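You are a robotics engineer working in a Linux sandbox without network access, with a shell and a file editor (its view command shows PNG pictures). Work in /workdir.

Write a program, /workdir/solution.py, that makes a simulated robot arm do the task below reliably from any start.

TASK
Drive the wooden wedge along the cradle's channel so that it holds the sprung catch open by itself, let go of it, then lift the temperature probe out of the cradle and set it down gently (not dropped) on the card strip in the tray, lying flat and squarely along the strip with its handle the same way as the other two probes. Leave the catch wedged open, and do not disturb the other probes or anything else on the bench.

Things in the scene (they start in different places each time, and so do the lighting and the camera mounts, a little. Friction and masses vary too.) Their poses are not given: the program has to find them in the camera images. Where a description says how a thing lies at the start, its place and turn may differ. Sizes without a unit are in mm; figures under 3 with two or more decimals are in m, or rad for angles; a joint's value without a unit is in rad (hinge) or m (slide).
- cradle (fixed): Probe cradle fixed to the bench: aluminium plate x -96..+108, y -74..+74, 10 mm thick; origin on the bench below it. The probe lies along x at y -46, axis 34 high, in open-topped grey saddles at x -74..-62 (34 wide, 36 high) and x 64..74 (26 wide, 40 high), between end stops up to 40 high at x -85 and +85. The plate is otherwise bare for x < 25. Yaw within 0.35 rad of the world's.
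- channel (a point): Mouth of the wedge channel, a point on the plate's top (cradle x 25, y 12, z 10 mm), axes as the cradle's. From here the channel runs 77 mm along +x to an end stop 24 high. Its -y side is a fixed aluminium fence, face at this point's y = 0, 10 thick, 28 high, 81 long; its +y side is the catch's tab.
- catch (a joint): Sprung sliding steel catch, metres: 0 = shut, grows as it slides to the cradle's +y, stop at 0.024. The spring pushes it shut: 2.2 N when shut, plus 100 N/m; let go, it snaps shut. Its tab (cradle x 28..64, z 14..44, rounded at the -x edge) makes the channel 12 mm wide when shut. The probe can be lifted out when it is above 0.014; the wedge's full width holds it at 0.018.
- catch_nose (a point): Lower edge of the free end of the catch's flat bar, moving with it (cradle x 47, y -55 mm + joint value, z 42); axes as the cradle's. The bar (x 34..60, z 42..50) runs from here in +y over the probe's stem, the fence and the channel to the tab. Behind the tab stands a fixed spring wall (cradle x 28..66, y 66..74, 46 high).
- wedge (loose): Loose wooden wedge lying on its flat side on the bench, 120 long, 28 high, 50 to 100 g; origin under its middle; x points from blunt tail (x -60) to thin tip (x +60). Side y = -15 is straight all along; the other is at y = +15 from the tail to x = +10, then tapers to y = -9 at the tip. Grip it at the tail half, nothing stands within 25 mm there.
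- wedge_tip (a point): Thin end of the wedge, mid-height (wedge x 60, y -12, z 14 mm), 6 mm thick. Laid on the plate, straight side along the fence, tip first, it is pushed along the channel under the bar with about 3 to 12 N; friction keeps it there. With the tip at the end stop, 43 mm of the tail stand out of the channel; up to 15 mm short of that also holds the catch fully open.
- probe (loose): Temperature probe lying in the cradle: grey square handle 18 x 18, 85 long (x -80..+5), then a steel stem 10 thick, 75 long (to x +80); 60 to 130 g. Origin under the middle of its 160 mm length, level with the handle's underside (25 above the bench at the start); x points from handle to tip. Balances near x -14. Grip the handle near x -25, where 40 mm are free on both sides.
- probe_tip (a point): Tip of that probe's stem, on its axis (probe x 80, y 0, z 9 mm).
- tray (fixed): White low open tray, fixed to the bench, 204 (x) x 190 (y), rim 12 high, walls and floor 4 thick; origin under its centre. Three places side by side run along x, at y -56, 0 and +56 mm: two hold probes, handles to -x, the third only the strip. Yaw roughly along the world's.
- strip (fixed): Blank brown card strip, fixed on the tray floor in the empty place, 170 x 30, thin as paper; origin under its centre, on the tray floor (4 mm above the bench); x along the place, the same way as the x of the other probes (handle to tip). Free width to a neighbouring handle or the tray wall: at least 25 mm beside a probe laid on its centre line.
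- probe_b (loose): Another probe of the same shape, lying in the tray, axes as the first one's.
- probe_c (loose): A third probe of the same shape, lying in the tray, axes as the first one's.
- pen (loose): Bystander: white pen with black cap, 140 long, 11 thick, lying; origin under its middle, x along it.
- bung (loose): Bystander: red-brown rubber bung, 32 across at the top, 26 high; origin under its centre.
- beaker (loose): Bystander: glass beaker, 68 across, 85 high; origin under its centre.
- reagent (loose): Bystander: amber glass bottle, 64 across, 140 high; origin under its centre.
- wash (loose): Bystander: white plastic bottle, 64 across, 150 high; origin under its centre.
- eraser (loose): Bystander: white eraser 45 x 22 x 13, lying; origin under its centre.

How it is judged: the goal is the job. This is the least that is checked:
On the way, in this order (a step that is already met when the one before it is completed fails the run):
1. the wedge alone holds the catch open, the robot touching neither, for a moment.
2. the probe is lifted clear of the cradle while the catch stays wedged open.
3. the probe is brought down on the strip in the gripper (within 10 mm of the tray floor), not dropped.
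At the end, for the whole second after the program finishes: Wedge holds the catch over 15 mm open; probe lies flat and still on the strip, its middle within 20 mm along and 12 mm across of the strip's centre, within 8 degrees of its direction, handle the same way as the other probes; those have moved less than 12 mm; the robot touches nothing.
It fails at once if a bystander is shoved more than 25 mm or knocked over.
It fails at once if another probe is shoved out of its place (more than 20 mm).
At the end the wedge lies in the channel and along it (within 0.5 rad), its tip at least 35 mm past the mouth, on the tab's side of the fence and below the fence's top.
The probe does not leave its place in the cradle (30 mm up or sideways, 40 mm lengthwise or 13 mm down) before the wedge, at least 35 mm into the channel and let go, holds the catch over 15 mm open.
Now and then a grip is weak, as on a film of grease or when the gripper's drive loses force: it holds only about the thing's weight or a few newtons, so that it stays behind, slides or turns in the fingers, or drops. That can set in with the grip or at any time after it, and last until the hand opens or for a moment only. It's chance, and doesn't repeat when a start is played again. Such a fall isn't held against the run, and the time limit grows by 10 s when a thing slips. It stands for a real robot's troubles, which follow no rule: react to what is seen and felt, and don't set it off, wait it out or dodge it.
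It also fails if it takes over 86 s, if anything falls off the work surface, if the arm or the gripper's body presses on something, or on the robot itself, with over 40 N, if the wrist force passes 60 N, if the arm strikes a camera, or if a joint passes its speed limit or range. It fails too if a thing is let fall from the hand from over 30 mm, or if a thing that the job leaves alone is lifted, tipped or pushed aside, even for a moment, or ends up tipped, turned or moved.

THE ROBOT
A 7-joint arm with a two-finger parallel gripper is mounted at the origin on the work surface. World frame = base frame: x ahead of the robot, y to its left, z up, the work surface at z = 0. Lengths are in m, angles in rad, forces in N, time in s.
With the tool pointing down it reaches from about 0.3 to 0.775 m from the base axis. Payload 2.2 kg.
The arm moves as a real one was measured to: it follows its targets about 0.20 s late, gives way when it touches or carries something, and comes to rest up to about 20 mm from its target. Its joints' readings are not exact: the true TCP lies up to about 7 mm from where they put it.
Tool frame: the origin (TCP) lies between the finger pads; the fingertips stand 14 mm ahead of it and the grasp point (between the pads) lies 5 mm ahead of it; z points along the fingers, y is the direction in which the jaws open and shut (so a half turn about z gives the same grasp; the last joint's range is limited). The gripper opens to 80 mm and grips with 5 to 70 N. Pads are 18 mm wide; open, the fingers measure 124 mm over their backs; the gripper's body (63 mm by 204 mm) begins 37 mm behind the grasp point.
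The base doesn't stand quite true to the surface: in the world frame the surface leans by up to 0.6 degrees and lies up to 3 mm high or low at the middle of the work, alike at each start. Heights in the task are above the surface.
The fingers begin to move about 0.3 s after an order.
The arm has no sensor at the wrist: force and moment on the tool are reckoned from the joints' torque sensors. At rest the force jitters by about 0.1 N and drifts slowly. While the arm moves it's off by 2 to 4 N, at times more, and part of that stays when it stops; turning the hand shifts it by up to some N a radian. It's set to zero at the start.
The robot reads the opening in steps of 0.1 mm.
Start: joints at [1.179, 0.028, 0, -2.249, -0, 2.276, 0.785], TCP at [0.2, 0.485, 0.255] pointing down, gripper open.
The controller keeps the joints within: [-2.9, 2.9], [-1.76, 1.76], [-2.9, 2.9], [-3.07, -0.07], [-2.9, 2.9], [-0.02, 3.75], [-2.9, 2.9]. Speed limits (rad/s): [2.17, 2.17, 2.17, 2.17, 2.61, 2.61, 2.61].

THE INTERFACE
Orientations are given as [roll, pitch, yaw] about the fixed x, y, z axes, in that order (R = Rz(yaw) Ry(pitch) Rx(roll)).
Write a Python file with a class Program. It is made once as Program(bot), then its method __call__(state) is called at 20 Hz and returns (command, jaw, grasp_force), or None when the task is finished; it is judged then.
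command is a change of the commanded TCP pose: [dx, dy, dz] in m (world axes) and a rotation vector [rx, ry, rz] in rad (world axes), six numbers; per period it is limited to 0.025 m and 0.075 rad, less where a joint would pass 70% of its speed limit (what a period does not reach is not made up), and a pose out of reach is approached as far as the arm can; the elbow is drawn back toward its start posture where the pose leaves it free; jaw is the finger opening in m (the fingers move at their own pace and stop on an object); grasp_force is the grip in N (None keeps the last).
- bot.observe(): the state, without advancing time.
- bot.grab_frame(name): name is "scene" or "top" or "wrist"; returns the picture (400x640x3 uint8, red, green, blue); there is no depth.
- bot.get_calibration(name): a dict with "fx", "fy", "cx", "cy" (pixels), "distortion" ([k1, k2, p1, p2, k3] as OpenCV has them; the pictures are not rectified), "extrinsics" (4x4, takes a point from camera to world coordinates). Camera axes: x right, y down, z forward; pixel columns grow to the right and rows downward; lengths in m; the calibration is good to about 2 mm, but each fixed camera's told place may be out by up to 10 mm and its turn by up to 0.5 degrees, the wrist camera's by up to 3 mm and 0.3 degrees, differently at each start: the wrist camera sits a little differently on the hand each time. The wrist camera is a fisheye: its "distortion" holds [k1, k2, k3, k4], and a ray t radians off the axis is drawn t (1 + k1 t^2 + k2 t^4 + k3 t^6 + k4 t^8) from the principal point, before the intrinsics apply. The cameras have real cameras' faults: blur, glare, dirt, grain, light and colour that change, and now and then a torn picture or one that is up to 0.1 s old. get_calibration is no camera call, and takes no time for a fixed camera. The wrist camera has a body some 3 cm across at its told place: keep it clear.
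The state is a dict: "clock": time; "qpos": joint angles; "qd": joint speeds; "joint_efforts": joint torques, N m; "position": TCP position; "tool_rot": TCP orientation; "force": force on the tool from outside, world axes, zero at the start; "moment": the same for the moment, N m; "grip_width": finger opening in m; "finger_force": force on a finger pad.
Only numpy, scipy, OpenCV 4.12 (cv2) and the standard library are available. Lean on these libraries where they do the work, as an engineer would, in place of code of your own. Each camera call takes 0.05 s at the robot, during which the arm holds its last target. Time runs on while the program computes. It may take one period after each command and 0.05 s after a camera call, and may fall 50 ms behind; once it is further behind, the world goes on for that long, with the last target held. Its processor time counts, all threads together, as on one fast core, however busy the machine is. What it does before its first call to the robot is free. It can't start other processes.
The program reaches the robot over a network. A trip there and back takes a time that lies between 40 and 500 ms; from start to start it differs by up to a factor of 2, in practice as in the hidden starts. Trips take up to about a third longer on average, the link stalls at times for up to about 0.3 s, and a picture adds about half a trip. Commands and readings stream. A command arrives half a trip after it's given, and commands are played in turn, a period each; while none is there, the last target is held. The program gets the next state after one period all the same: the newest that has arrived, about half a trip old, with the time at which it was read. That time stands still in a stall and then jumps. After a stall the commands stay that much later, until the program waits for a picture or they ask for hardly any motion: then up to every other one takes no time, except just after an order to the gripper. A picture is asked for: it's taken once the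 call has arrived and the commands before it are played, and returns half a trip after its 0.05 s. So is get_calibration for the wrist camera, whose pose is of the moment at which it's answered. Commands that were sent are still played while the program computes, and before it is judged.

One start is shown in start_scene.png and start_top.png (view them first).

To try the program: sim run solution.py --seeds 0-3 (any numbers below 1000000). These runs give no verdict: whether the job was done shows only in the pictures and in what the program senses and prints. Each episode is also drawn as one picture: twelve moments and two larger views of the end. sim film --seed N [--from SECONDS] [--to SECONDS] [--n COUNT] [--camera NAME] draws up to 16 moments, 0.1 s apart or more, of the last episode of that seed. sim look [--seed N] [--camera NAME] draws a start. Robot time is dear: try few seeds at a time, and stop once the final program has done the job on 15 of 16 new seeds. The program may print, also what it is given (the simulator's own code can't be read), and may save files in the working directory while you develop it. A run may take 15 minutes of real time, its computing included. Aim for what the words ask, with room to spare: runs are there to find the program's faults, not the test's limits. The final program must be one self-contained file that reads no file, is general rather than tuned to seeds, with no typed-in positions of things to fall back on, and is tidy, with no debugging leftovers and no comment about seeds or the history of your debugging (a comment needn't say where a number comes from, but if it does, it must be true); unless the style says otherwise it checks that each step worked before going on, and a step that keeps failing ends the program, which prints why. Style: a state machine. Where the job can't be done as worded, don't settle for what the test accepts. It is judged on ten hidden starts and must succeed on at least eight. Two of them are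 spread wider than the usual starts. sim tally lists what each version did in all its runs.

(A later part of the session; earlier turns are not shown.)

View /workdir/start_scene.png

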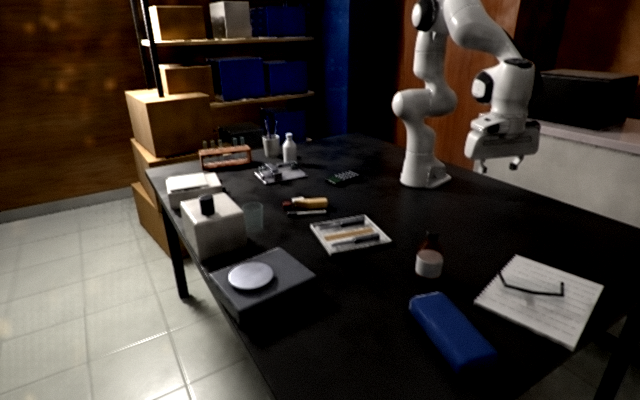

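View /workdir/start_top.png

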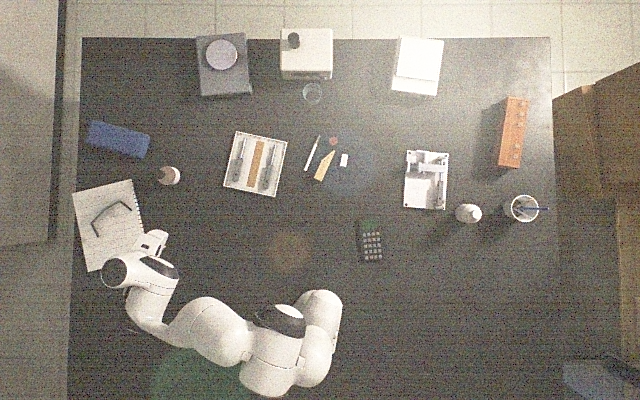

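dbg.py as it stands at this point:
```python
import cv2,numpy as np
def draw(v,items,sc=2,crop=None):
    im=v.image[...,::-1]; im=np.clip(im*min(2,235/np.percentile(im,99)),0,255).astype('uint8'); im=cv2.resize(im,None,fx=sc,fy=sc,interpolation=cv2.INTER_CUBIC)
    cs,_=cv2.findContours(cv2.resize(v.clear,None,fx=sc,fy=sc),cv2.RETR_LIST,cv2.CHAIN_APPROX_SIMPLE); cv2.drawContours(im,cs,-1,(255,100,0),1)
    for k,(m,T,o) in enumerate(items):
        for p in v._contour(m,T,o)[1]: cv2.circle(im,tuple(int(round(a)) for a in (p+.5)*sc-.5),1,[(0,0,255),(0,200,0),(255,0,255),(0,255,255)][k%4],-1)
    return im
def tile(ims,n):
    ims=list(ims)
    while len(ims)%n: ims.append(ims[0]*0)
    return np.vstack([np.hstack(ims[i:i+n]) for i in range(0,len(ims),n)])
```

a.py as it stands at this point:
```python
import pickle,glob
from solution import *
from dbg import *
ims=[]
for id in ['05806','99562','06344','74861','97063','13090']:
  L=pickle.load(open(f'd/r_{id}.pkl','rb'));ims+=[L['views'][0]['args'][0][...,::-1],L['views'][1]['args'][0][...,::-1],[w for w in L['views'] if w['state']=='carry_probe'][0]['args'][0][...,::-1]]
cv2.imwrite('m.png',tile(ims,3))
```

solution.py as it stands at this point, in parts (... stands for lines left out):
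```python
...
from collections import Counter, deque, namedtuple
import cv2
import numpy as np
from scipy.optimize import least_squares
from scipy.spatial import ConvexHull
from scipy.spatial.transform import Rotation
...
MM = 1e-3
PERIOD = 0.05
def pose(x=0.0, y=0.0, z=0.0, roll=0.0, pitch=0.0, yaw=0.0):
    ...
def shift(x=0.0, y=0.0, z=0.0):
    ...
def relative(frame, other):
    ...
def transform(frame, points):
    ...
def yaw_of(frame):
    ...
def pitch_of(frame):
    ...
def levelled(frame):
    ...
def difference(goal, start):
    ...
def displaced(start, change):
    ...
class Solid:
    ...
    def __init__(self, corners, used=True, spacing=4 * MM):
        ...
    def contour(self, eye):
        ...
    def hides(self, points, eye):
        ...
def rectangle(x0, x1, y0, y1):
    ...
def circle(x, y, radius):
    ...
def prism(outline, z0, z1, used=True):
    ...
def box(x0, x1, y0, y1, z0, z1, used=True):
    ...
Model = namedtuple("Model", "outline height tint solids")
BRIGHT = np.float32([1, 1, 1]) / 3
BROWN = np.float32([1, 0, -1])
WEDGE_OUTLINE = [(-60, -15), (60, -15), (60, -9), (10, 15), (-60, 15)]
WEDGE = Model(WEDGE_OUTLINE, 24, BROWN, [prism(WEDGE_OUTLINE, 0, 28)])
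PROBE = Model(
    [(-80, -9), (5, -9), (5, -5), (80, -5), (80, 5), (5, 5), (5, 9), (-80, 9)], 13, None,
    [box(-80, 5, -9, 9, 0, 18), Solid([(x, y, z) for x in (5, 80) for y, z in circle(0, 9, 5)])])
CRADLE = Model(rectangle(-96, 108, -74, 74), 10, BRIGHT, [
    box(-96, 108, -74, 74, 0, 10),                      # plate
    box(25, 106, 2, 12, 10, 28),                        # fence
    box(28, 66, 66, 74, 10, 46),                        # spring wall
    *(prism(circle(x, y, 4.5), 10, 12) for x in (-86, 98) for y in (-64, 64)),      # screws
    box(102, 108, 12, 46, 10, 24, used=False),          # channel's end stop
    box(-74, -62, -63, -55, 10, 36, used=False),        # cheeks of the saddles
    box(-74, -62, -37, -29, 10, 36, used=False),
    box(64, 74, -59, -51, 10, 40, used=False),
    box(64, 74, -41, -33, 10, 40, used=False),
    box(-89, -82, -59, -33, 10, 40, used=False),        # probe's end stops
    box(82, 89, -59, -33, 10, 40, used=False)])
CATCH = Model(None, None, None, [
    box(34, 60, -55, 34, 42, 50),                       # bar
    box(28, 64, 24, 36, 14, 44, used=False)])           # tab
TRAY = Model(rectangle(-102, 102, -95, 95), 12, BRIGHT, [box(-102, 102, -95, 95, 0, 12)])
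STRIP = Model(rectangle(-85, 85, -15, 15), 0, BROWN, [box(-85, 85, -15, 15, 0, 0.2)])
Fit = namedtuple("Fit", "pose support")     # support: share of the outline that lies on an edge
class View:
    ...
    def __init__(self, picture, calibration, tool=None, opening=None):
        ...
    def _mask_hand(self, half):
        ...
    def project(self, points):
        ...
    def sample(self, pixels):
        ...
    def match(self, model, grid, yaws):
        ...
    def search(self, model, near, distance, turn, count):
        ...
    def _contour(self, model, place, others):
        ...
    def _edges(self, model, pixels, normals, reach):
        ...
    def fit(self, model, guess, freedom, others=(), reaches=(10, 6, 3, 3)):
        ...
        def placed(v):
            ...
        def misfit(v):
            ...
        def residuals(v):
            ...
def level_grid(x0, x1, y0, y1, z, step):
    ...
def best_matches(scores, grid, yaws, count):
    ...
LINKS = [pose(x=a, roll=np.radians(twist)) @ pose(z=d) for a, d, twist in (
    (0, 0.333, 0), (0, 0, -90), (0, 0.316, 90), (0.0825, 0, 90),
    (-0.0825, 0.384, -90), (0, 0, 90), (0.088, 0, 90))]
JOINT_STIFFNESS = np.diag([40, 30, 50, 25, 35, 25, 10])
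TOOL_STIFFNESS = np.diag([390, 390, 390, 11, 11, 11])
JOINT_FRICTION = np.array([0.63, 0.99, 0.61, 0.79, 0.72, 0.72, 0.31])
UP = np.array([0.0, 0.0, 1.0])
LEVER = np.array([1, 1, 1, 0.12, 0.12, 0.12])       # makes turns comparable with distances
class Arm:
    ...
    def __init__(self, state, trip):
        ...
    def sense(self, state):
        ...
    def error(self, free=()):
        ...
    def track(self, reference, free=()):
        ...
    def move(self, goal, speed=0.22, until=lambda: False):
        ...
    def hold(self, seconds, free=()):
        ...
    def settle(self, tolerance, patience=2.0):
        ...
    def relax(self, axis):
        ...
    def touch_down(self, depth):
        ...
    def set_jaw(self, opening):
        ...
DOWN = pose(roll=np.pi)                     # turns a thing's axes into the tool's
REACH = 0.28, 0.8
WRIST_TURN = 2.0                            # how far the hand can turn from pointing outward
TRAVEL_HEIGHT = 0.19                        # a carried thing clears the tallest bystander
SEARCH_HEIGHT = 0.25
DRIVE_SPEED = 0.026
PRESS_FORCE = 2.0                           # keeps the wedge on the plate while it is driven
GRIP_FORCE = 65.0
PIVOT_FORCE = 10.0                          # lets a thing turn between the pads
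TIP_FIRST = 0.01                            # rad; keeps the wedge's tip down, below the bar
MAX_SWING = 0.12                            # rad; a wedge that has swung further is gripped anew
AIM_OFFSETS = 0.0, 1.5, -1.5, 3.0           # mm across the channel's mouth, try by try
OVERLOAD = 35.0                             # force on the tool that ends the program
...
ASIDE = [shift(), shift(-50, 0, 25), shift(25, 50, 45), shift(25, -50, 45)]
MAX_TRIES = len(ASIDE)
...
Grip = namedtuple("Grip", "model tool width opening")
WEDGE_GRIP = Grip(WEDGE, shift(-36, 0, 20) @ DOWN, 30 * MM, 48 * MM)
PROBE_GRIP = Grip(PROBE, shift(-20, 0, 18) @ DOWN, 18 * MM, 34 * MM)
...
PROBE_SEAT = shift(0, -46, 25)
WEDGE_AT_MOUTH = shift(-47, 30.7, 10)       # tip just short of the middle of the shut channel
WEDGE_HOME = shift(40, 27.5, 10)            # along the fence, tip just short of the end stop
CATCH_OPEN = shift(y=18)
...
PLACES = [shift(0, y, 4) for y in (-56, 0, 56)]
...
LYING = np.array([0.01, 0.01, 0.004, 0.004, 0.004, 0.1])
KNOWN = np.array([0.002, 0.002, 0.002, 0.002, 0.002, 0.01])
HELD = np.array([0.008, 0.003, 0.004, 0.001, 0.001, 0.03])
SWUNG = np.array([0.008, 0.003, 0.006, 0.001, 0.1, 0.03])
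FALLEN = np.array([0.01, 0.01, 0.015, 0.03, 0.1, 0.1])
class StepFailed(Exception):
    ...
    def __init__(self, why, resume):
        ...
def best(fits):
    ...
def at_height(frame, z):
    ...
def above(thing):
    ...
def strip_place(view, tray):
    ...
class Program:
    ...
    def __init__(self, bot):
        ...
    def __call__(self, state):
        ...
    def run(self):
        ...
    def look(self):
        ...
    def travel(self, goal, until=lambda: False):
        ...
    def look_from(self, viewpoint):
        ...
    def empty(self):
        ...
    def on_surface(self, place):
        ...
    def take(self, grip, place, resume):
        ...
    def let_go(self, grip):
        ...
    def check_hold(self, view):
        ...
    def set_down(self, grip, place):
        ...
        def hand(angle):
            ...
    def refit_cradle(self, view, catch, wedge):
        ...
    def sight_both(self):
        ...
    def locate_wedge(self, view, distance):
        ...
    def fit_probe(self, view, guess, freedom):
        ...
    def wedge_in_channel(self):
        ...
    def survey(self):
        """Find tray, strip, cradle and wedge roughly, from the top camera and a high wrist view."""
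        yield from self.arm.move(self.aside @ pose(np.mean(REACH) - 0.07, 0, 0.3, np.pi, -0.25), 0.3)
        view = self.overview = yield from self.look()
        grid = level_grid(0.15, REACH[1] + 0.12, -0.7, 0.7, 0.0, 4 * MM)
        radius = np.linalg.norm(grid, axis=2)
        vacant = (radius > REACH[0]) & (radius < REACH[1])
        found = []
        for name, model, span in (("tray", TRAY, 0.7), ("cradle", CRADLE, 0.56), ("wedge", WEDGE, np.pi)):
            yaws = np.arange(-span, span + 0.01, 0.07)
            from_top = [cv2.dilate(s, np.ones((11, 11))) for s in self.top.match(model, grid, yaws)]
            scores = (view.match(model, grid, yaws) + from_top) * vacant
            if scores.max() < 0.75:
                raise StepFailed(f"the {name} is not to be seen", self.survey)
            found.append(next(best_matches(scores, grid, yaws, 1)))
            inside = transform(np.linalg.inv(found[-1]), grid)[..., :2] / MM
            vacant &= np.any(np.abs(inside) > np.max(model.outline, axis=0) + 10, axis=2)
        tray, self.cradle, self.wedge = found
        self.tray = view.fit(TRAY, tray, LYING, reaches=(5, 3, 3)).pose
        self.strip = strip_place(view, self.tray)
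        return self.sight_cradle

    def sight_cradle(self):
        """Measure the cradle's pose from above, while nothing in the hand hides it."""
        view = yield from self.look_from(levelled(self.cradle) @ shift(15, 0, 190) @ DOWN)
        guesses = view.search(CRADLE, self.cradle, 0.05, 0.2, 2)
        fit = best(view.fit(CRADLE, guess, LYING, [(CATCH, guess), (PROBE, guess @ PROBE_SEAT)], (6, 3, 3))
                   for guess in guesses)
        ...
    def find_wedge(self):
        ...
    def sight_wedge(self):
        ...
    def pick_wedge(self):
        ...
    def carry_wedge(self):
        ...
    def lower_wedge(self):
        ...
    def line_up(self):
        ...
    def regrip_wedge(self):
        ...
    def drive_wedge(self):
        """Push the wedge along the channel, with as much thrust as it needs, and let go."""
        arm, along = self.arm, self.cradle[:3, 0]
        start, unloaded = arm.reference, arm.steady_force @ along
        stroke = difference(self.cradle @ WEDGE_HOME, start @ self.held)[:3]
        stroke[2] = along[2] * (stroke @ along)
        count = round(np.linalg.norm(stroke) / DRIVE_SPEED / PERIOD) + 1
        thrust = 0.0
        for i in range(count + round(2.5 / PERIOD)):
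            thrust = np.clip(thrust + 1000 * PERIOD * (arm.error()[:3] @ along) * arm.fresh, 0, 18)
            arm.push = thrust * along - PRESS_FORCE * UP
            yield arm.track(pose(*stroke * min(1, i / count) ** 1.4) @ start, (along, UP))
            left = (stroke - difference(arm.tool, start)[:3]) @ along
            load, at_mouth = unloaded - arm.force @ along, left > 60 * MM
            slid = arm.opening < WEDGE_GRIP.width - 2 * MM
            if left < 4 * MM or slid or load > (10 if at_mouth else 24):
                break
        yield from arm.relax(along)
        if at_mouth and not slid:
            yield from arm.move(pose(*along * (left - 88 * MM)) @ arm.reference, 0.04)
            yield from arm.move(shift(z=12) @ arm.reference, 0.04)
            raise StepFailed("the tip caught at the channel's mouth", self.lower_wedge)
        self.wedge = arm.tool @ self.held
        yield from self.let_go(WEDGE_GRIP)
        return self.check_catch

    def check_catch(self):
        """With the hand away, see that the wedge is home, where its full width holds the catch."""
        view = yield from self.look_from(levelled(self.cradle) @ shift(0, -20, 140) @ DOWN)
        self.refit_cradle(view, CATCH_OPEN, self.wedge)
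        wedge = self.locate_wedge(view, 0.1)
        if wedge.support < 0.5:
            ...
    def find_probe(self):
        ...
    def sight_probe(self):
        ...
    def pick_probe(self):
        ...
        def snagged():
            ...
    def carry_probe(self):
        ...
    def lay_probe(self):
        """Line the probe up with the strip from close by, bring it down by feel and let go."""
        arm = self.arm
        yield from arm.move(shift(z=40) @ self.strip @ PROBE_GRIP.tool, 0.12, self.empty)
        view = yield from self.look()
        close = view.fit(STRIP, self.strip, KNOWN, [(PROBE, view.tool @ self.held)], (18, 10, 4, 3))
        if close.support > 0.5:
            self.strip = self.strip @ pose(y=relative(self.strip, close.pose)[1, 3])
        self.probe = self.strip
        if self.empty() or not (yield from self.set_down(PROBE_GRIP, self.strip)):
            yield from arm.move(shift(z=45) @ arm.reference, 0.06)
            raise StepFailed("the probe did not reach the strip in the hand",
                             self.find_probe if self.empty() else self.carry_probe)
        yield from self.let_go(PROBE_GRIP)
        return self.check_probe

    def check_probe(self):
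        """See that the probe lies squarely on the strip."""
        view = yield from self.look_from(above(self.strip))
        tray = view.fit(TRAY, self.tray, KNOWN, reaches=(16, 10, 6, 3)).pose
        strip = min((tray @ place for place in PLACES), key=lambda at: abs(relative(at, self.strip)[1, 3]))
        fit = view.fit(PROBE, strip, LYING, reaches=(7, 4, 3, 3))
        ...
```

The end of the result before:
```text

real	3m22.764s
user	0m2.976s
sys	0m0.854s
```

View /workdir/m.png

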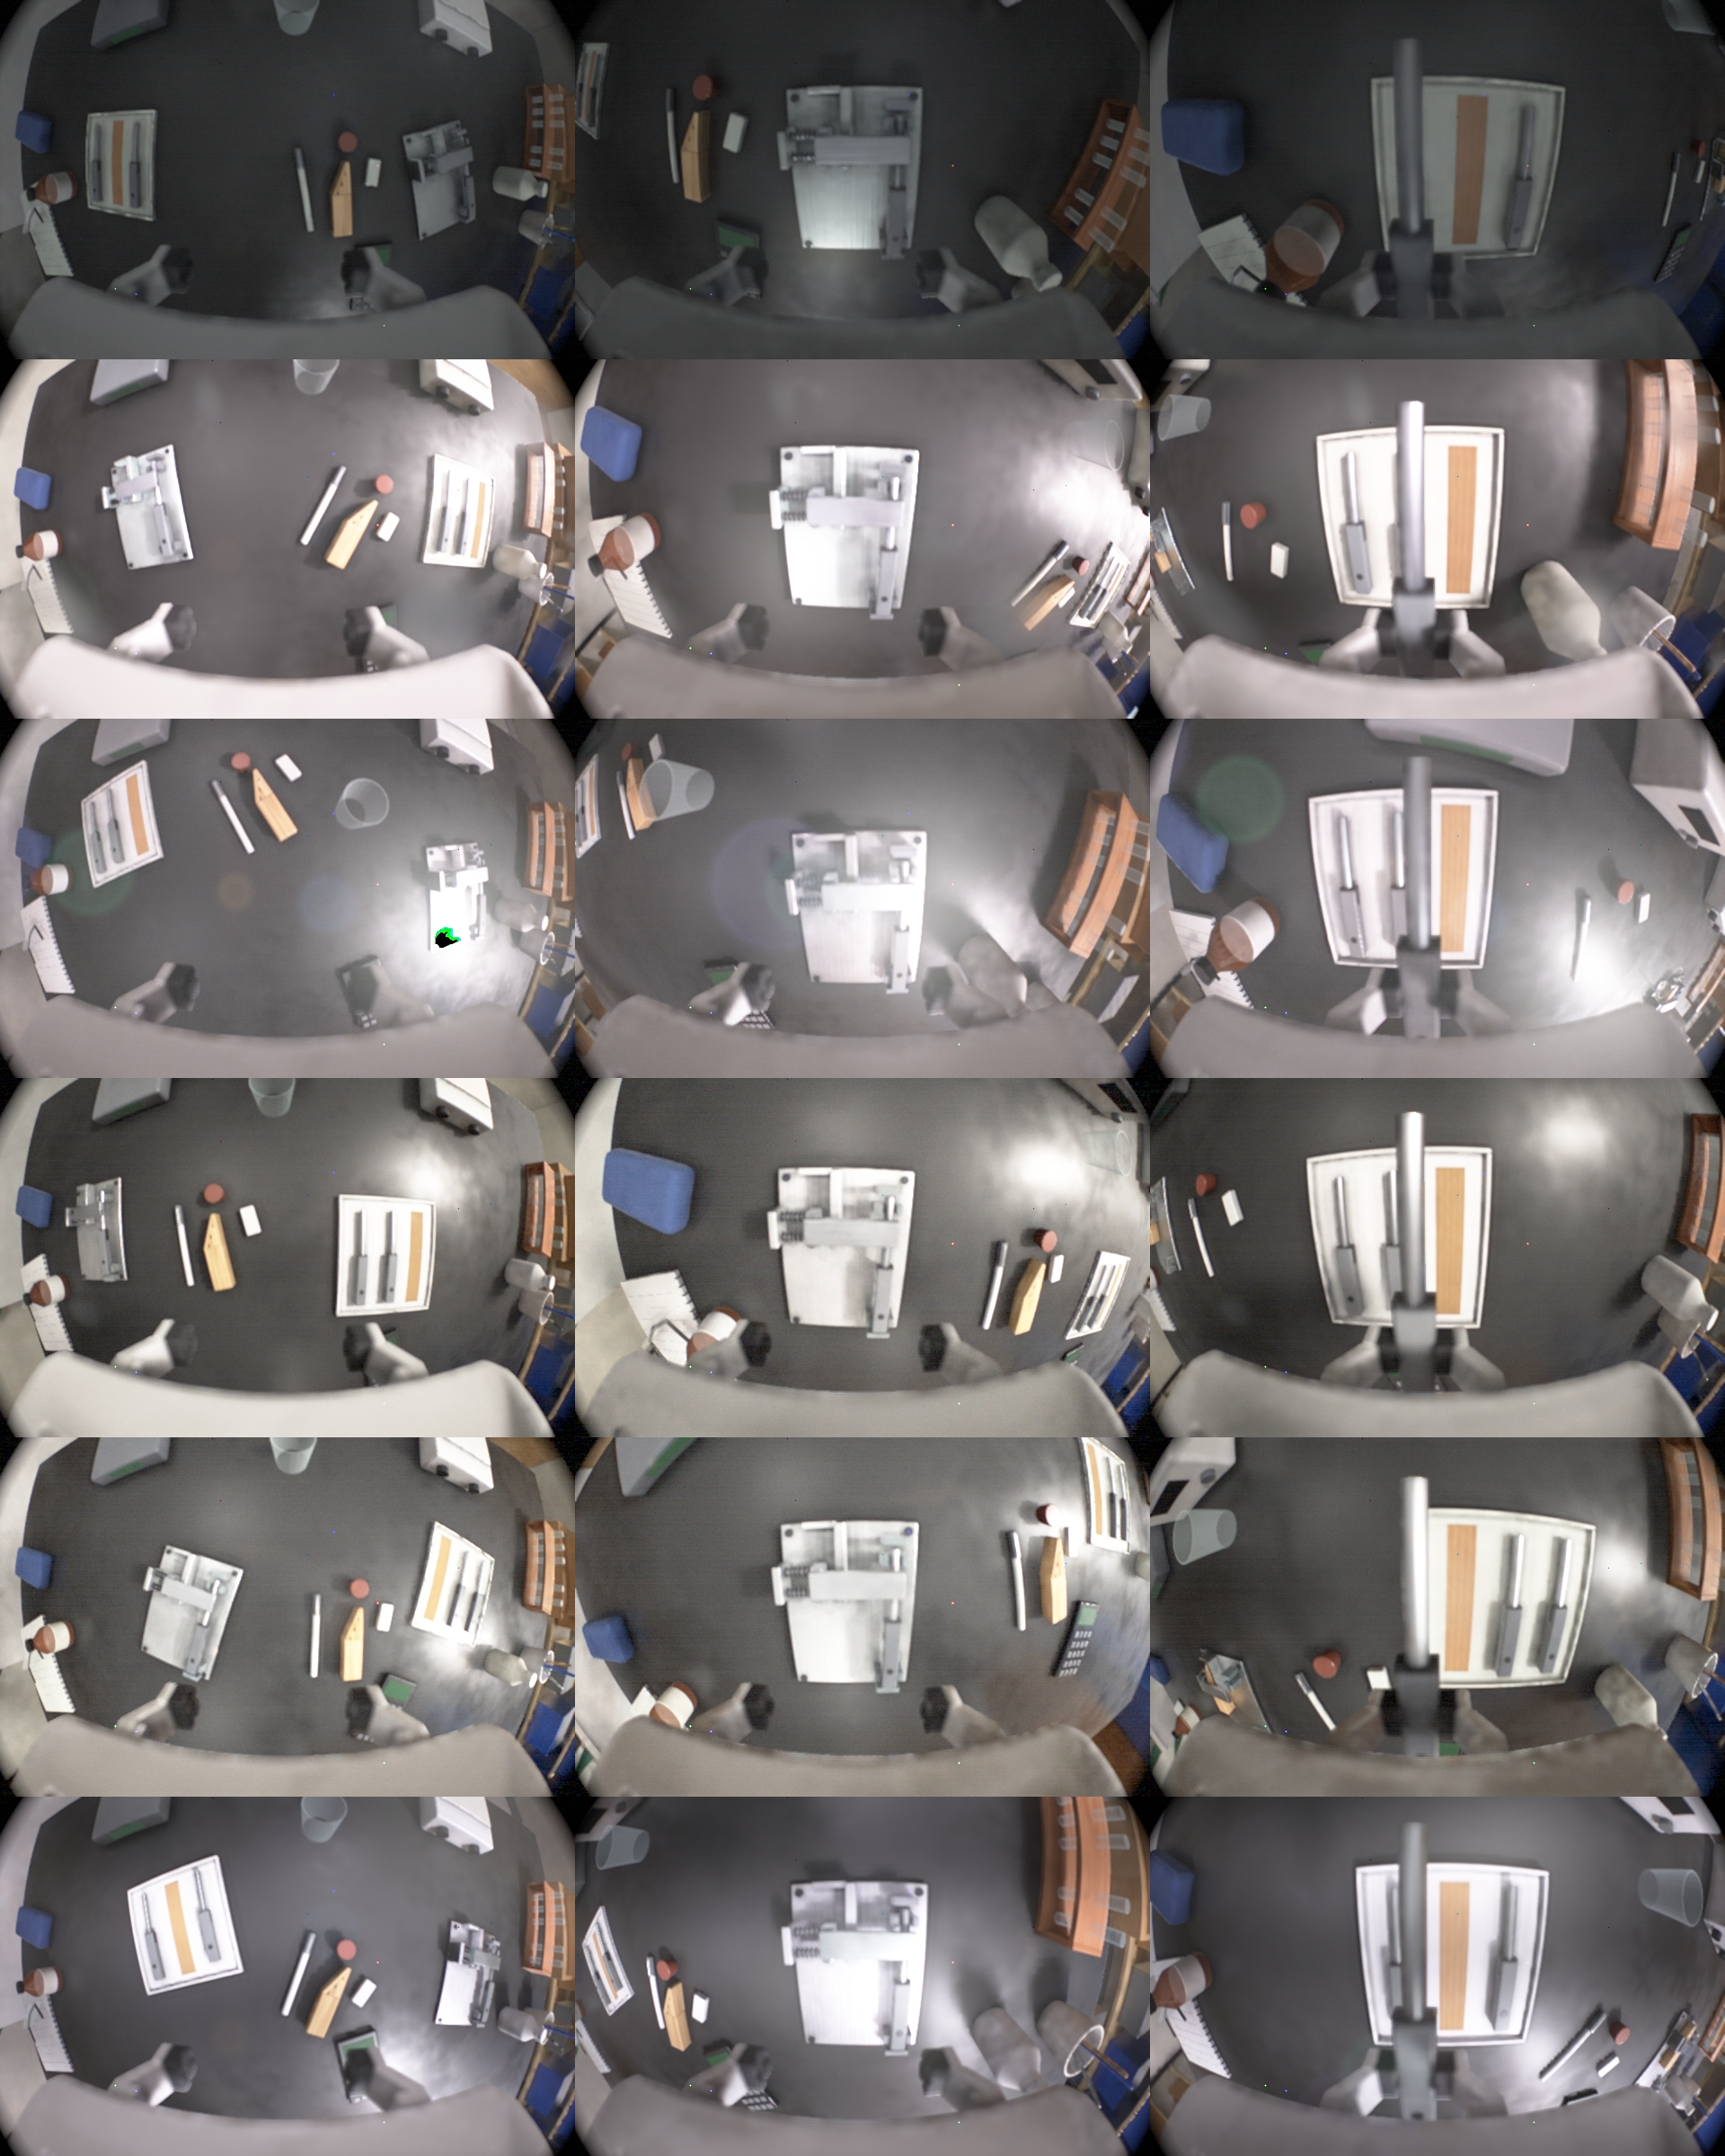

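```bash
cd /workdir; cat > st.py <<'E'
import pickle,glob
from solution import *
from dbg import *
np.set_printoptions(precision=0,suppress=True,linewidth=170)
cs=[pickle.load(open(f,'rb'))['top'][1] for f in glob.glob('d/r_*.pkl')];c=dict(cs[0]);E=np.mean([x['extrinsics'] for x in cs],0);E[:3,:3]=Rotation.from_matrix(E[:3,:3]).as_matrix();c['extrinsics']=E
g=level_grid(.15,.98,-.75,.75,0,.003);R=np.linalg.norm(g,axis=2);rows=[];mins=[]
for f in sorted(glob.glob('lk/*.png')):
    v=View(cv2.imread(f)[...,::-1].copy(),c);free=(R>.28)&(R<.8);P=[];sc=[]
    for m,sp in((TRAY,.7),(CRADLE,.56),(WEDGE,1.2)):
        y=np.arange(-sp,sp+.01,.035);s=v.match(m,g,y)*free;P.append(next(best_matches(s,g,y,1)));sc.append(s.max())
        free&=np.any(np.abs(transform(np.linalg.inv(P[-1]),g)[...,:2]/MM)>np.max(m.outline,0)+15,axis=2)
    T,C,W=P;S=strip_place(v,T);B=[];y=np.zeros(1);it=[(TRAY,T,()),(CRADLE,C,()),(WEDGE,W,())];mins.append(sc)
    for h,t,reg in((55,BRIGHT,free&(g[...,1]<0)&(g[...,1]>-.64)),(45,np.float32([1,-.3,-.3]),free&(g[...,1]>.3)&(g[...,1]<.62)&(g[...,0]>.36)),(80,BRIGHT,(free|(R>.8))&(abs(g[...,1])<.22)&(g[...,0]>.52)&(g[...,0]<.83))):
        m=Model(circle(0,0,34),h,t,[prism(circle(0,0,32),0,100)]);b=next(best_matches(v.match(m,g,y)*reg,g,y,1));B.append(b);it.append((m,b,()))
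    best_=(999,)
    for n,F,x0,x1 in(('lay',S,-20,-20),('probe',C@PROBE_SEAT,-20,-20),('drive',C@shift(y=30),-83,5),('wedge',W,-36,-36)):
        for bn,b in zip(('wash','reag','beak'),B):
            p=relative(F,b)[:2,3]/MM;d=np.hypot(max(x0-31-p[0],p[0]-x1-31,0),max(abs(p[1])-102,0))-32
            if d<best_[0]:best_=(d,n,bn,p)
    im=draw(v,it,1.5)[80:380,180:820].copy();cv2.putText(im,f[3:6]+' %s %.0f'%(best_[1],best_[0]),(5,290),0,.7,(0,255,255),2);rows.append((*best_,f,im))
rows.sort(key=lambda r:r[0]);print(np.min(mins,0)*100)
for r in rows[:24]:print('%.0f'%r[0],*r[1:5])
cv2.imwrite('m.png',tile([r[5] for r in rows[:15]],3))
E
python3 st.py
```

View /workdir/m.png

```text
[80. 72. 41.]
-32 wedge reag [-63.  30.] lk/459.png
-25 drive reag [-28. 109.] lk/420.png
-24 drive reag [-78. 110.] lk/413.png
-19 lay reag [ 20. 111.] lk/422.png
-19 lay reag [ 12. 115.] lk/478.png
-12 lay beak [31. 97.] lk/428.png
-11 drive reag [ -1. 123.] lk/416.png
-11 drive reag [ 57. 106.] lk/437.png
-8 lay wash [  33. -112.] lk/309.png
-2 wedge beak [  7. 130.] lk/479.png
1 drive reag [-89. 135.] lk/408.png
6 drive reag [ -6. 140.] lk/457.png
11 drive reag [-129.  143.] lk/474.png
14 probe wash [ -76. -140.] lk/451.png
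15 probe wash [  -1. -149.] lk/454.png
19 drive reag [-117.  153.] lk/201.png
23 probe wash [  51. -140.] lk/461.png
25 drive reag [ 72. 146.] lk/441.png
27 drive reag [-92. 161.] lk/439.png
27 drive reag [ -1. 161.] lk/438.png
28 drive reag [-91. 162.] lk/410.png
28 drive reag [-27. 162.] lk/414.png
31 lay reag [ 68. 128.] lk/103.png
35 wedge beak [ 50. 140.] lk/306.png
```

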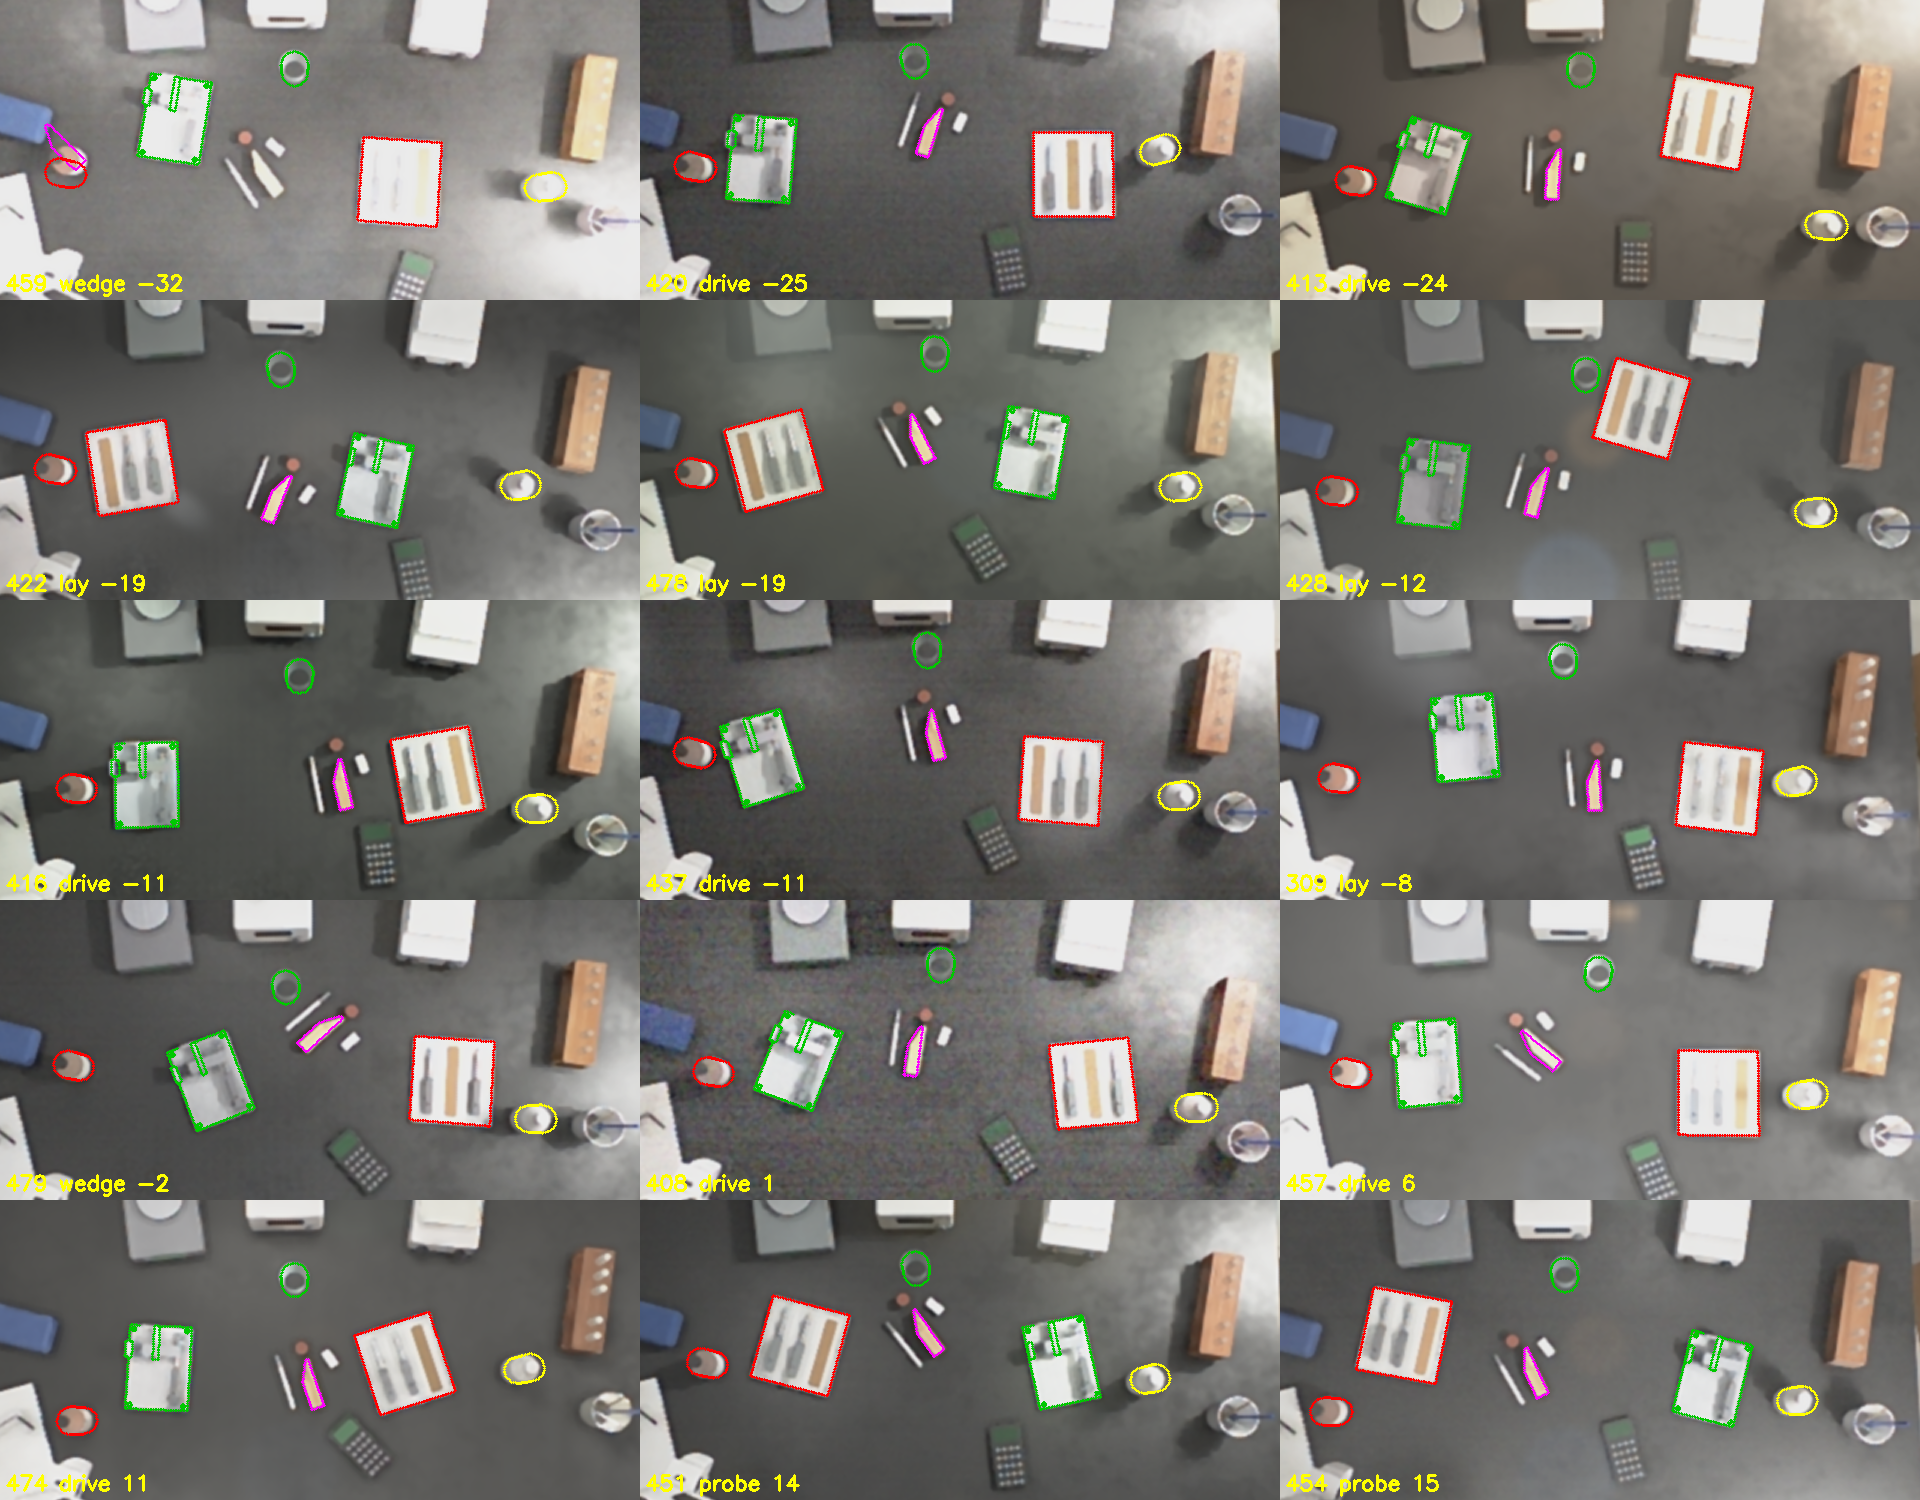

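```bash
cd /workdir; rm o.txt; for s in 420 422 428; do sim run dev.py --seeds $s | tee -a o.txt | grep -v -e drawn -e printed; done; cat > a.py <<'E'
import pickle,re
from solution import *
from dbg import *
ims=[]
for id in re.findall(r'id (\d+)',open('o.txt').read()):
  L=pickle.load(open(f'd/r_{id}.pkl','rb'))
  for st in ('survey','sight_cradle','check_catch','carry_probe','lay_probe','check_probe'):
    w=[w for w in L['views'] if w['state']==st];ims.append((w[0] if w else L['views'][-1])['args'][0][...,::-1])
cv2.imwrite('m.png',tile(ims,3))
E
python3 a.py
```

View /workdir/m.png

```text
seed 420: ran (56.62 s, 1.21 s of it while the program computed)
  peaks (forces smoothed over 0.04 s; joint_speed as a share of its limit): {'wrist_N': 5.86, 'joint_speed': 0.36}
    id 39322 trip 0.16
    the wedge is home, within 0.0 mm
    the probe is off by 0 mm along, 3 mm across and 1.6 degrees
    done: the catch is wedged open and the probe lies on the strip
    survey@0.4 sight_cradle@3.3 sight_wedge@6.7 pick_wedge@10.4 carry_wedge@16.8 lower_wedge@20.4 line_up@25.5 drive_wedge@26.7 check_catch@32.6 pick_probe@34.8 carry_probe@41.7 lay_probe@47.2 check_probe@53.4
1 run
seed 422: ran (54.71 s, 0.84 s of it while the program computed)
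  peaks (forces smoothed over 0.04 s; joint_speed as a share of its limit): {'wrist_N': 5.3, 'joint_speed': 0.36}
    id 29943 trip 0.19
    the wedge is home, within 0.9 mm
    the probe is off by 3 mm along, 0 mm across and 0.0 degrees
    done: the catch is wedged open and the probe lies on the strip
    survey@0.4 sight_cradle@3.4 sight_wedge@6.2 pick_wedge@9.3 carry_wedge@15.5 lower_wedge@18.2 line_up@23.3 drive_wedge@24.0 check_catch@29.9 pick_probe@32.2 carry_probe@38.2 lay_probe@43.9 check_probe@51.2
1 run
seed 428: ran (55.41 s, 0.86 s of it while the program computed)
  peaks (forces smoothed over 0.04 s; joint_speed as a share of its limit): {'wrist_N': 4.48, 'joint_speed': 0.36}
    id 41472 trip 0.21
    the wedge is home, within 1.5 mm
    the probe is off by 1 mm along, 0 mm across and 0.3 degrees
    done: the catch is wedged open and the probe lies on the strip
    survey@0.5 sight_cradle@3.7 sight_wedge@6.7 pick_wedge@9.9 carry_wedge@16.1 lower_wedge@18.9 line_up@23.4 drive_wedge@24.9 check_catch@30.8 pick_probe@32.8 carry_probe@39.6 lay_probe@44.7 check_probe@52.1
1 run
```

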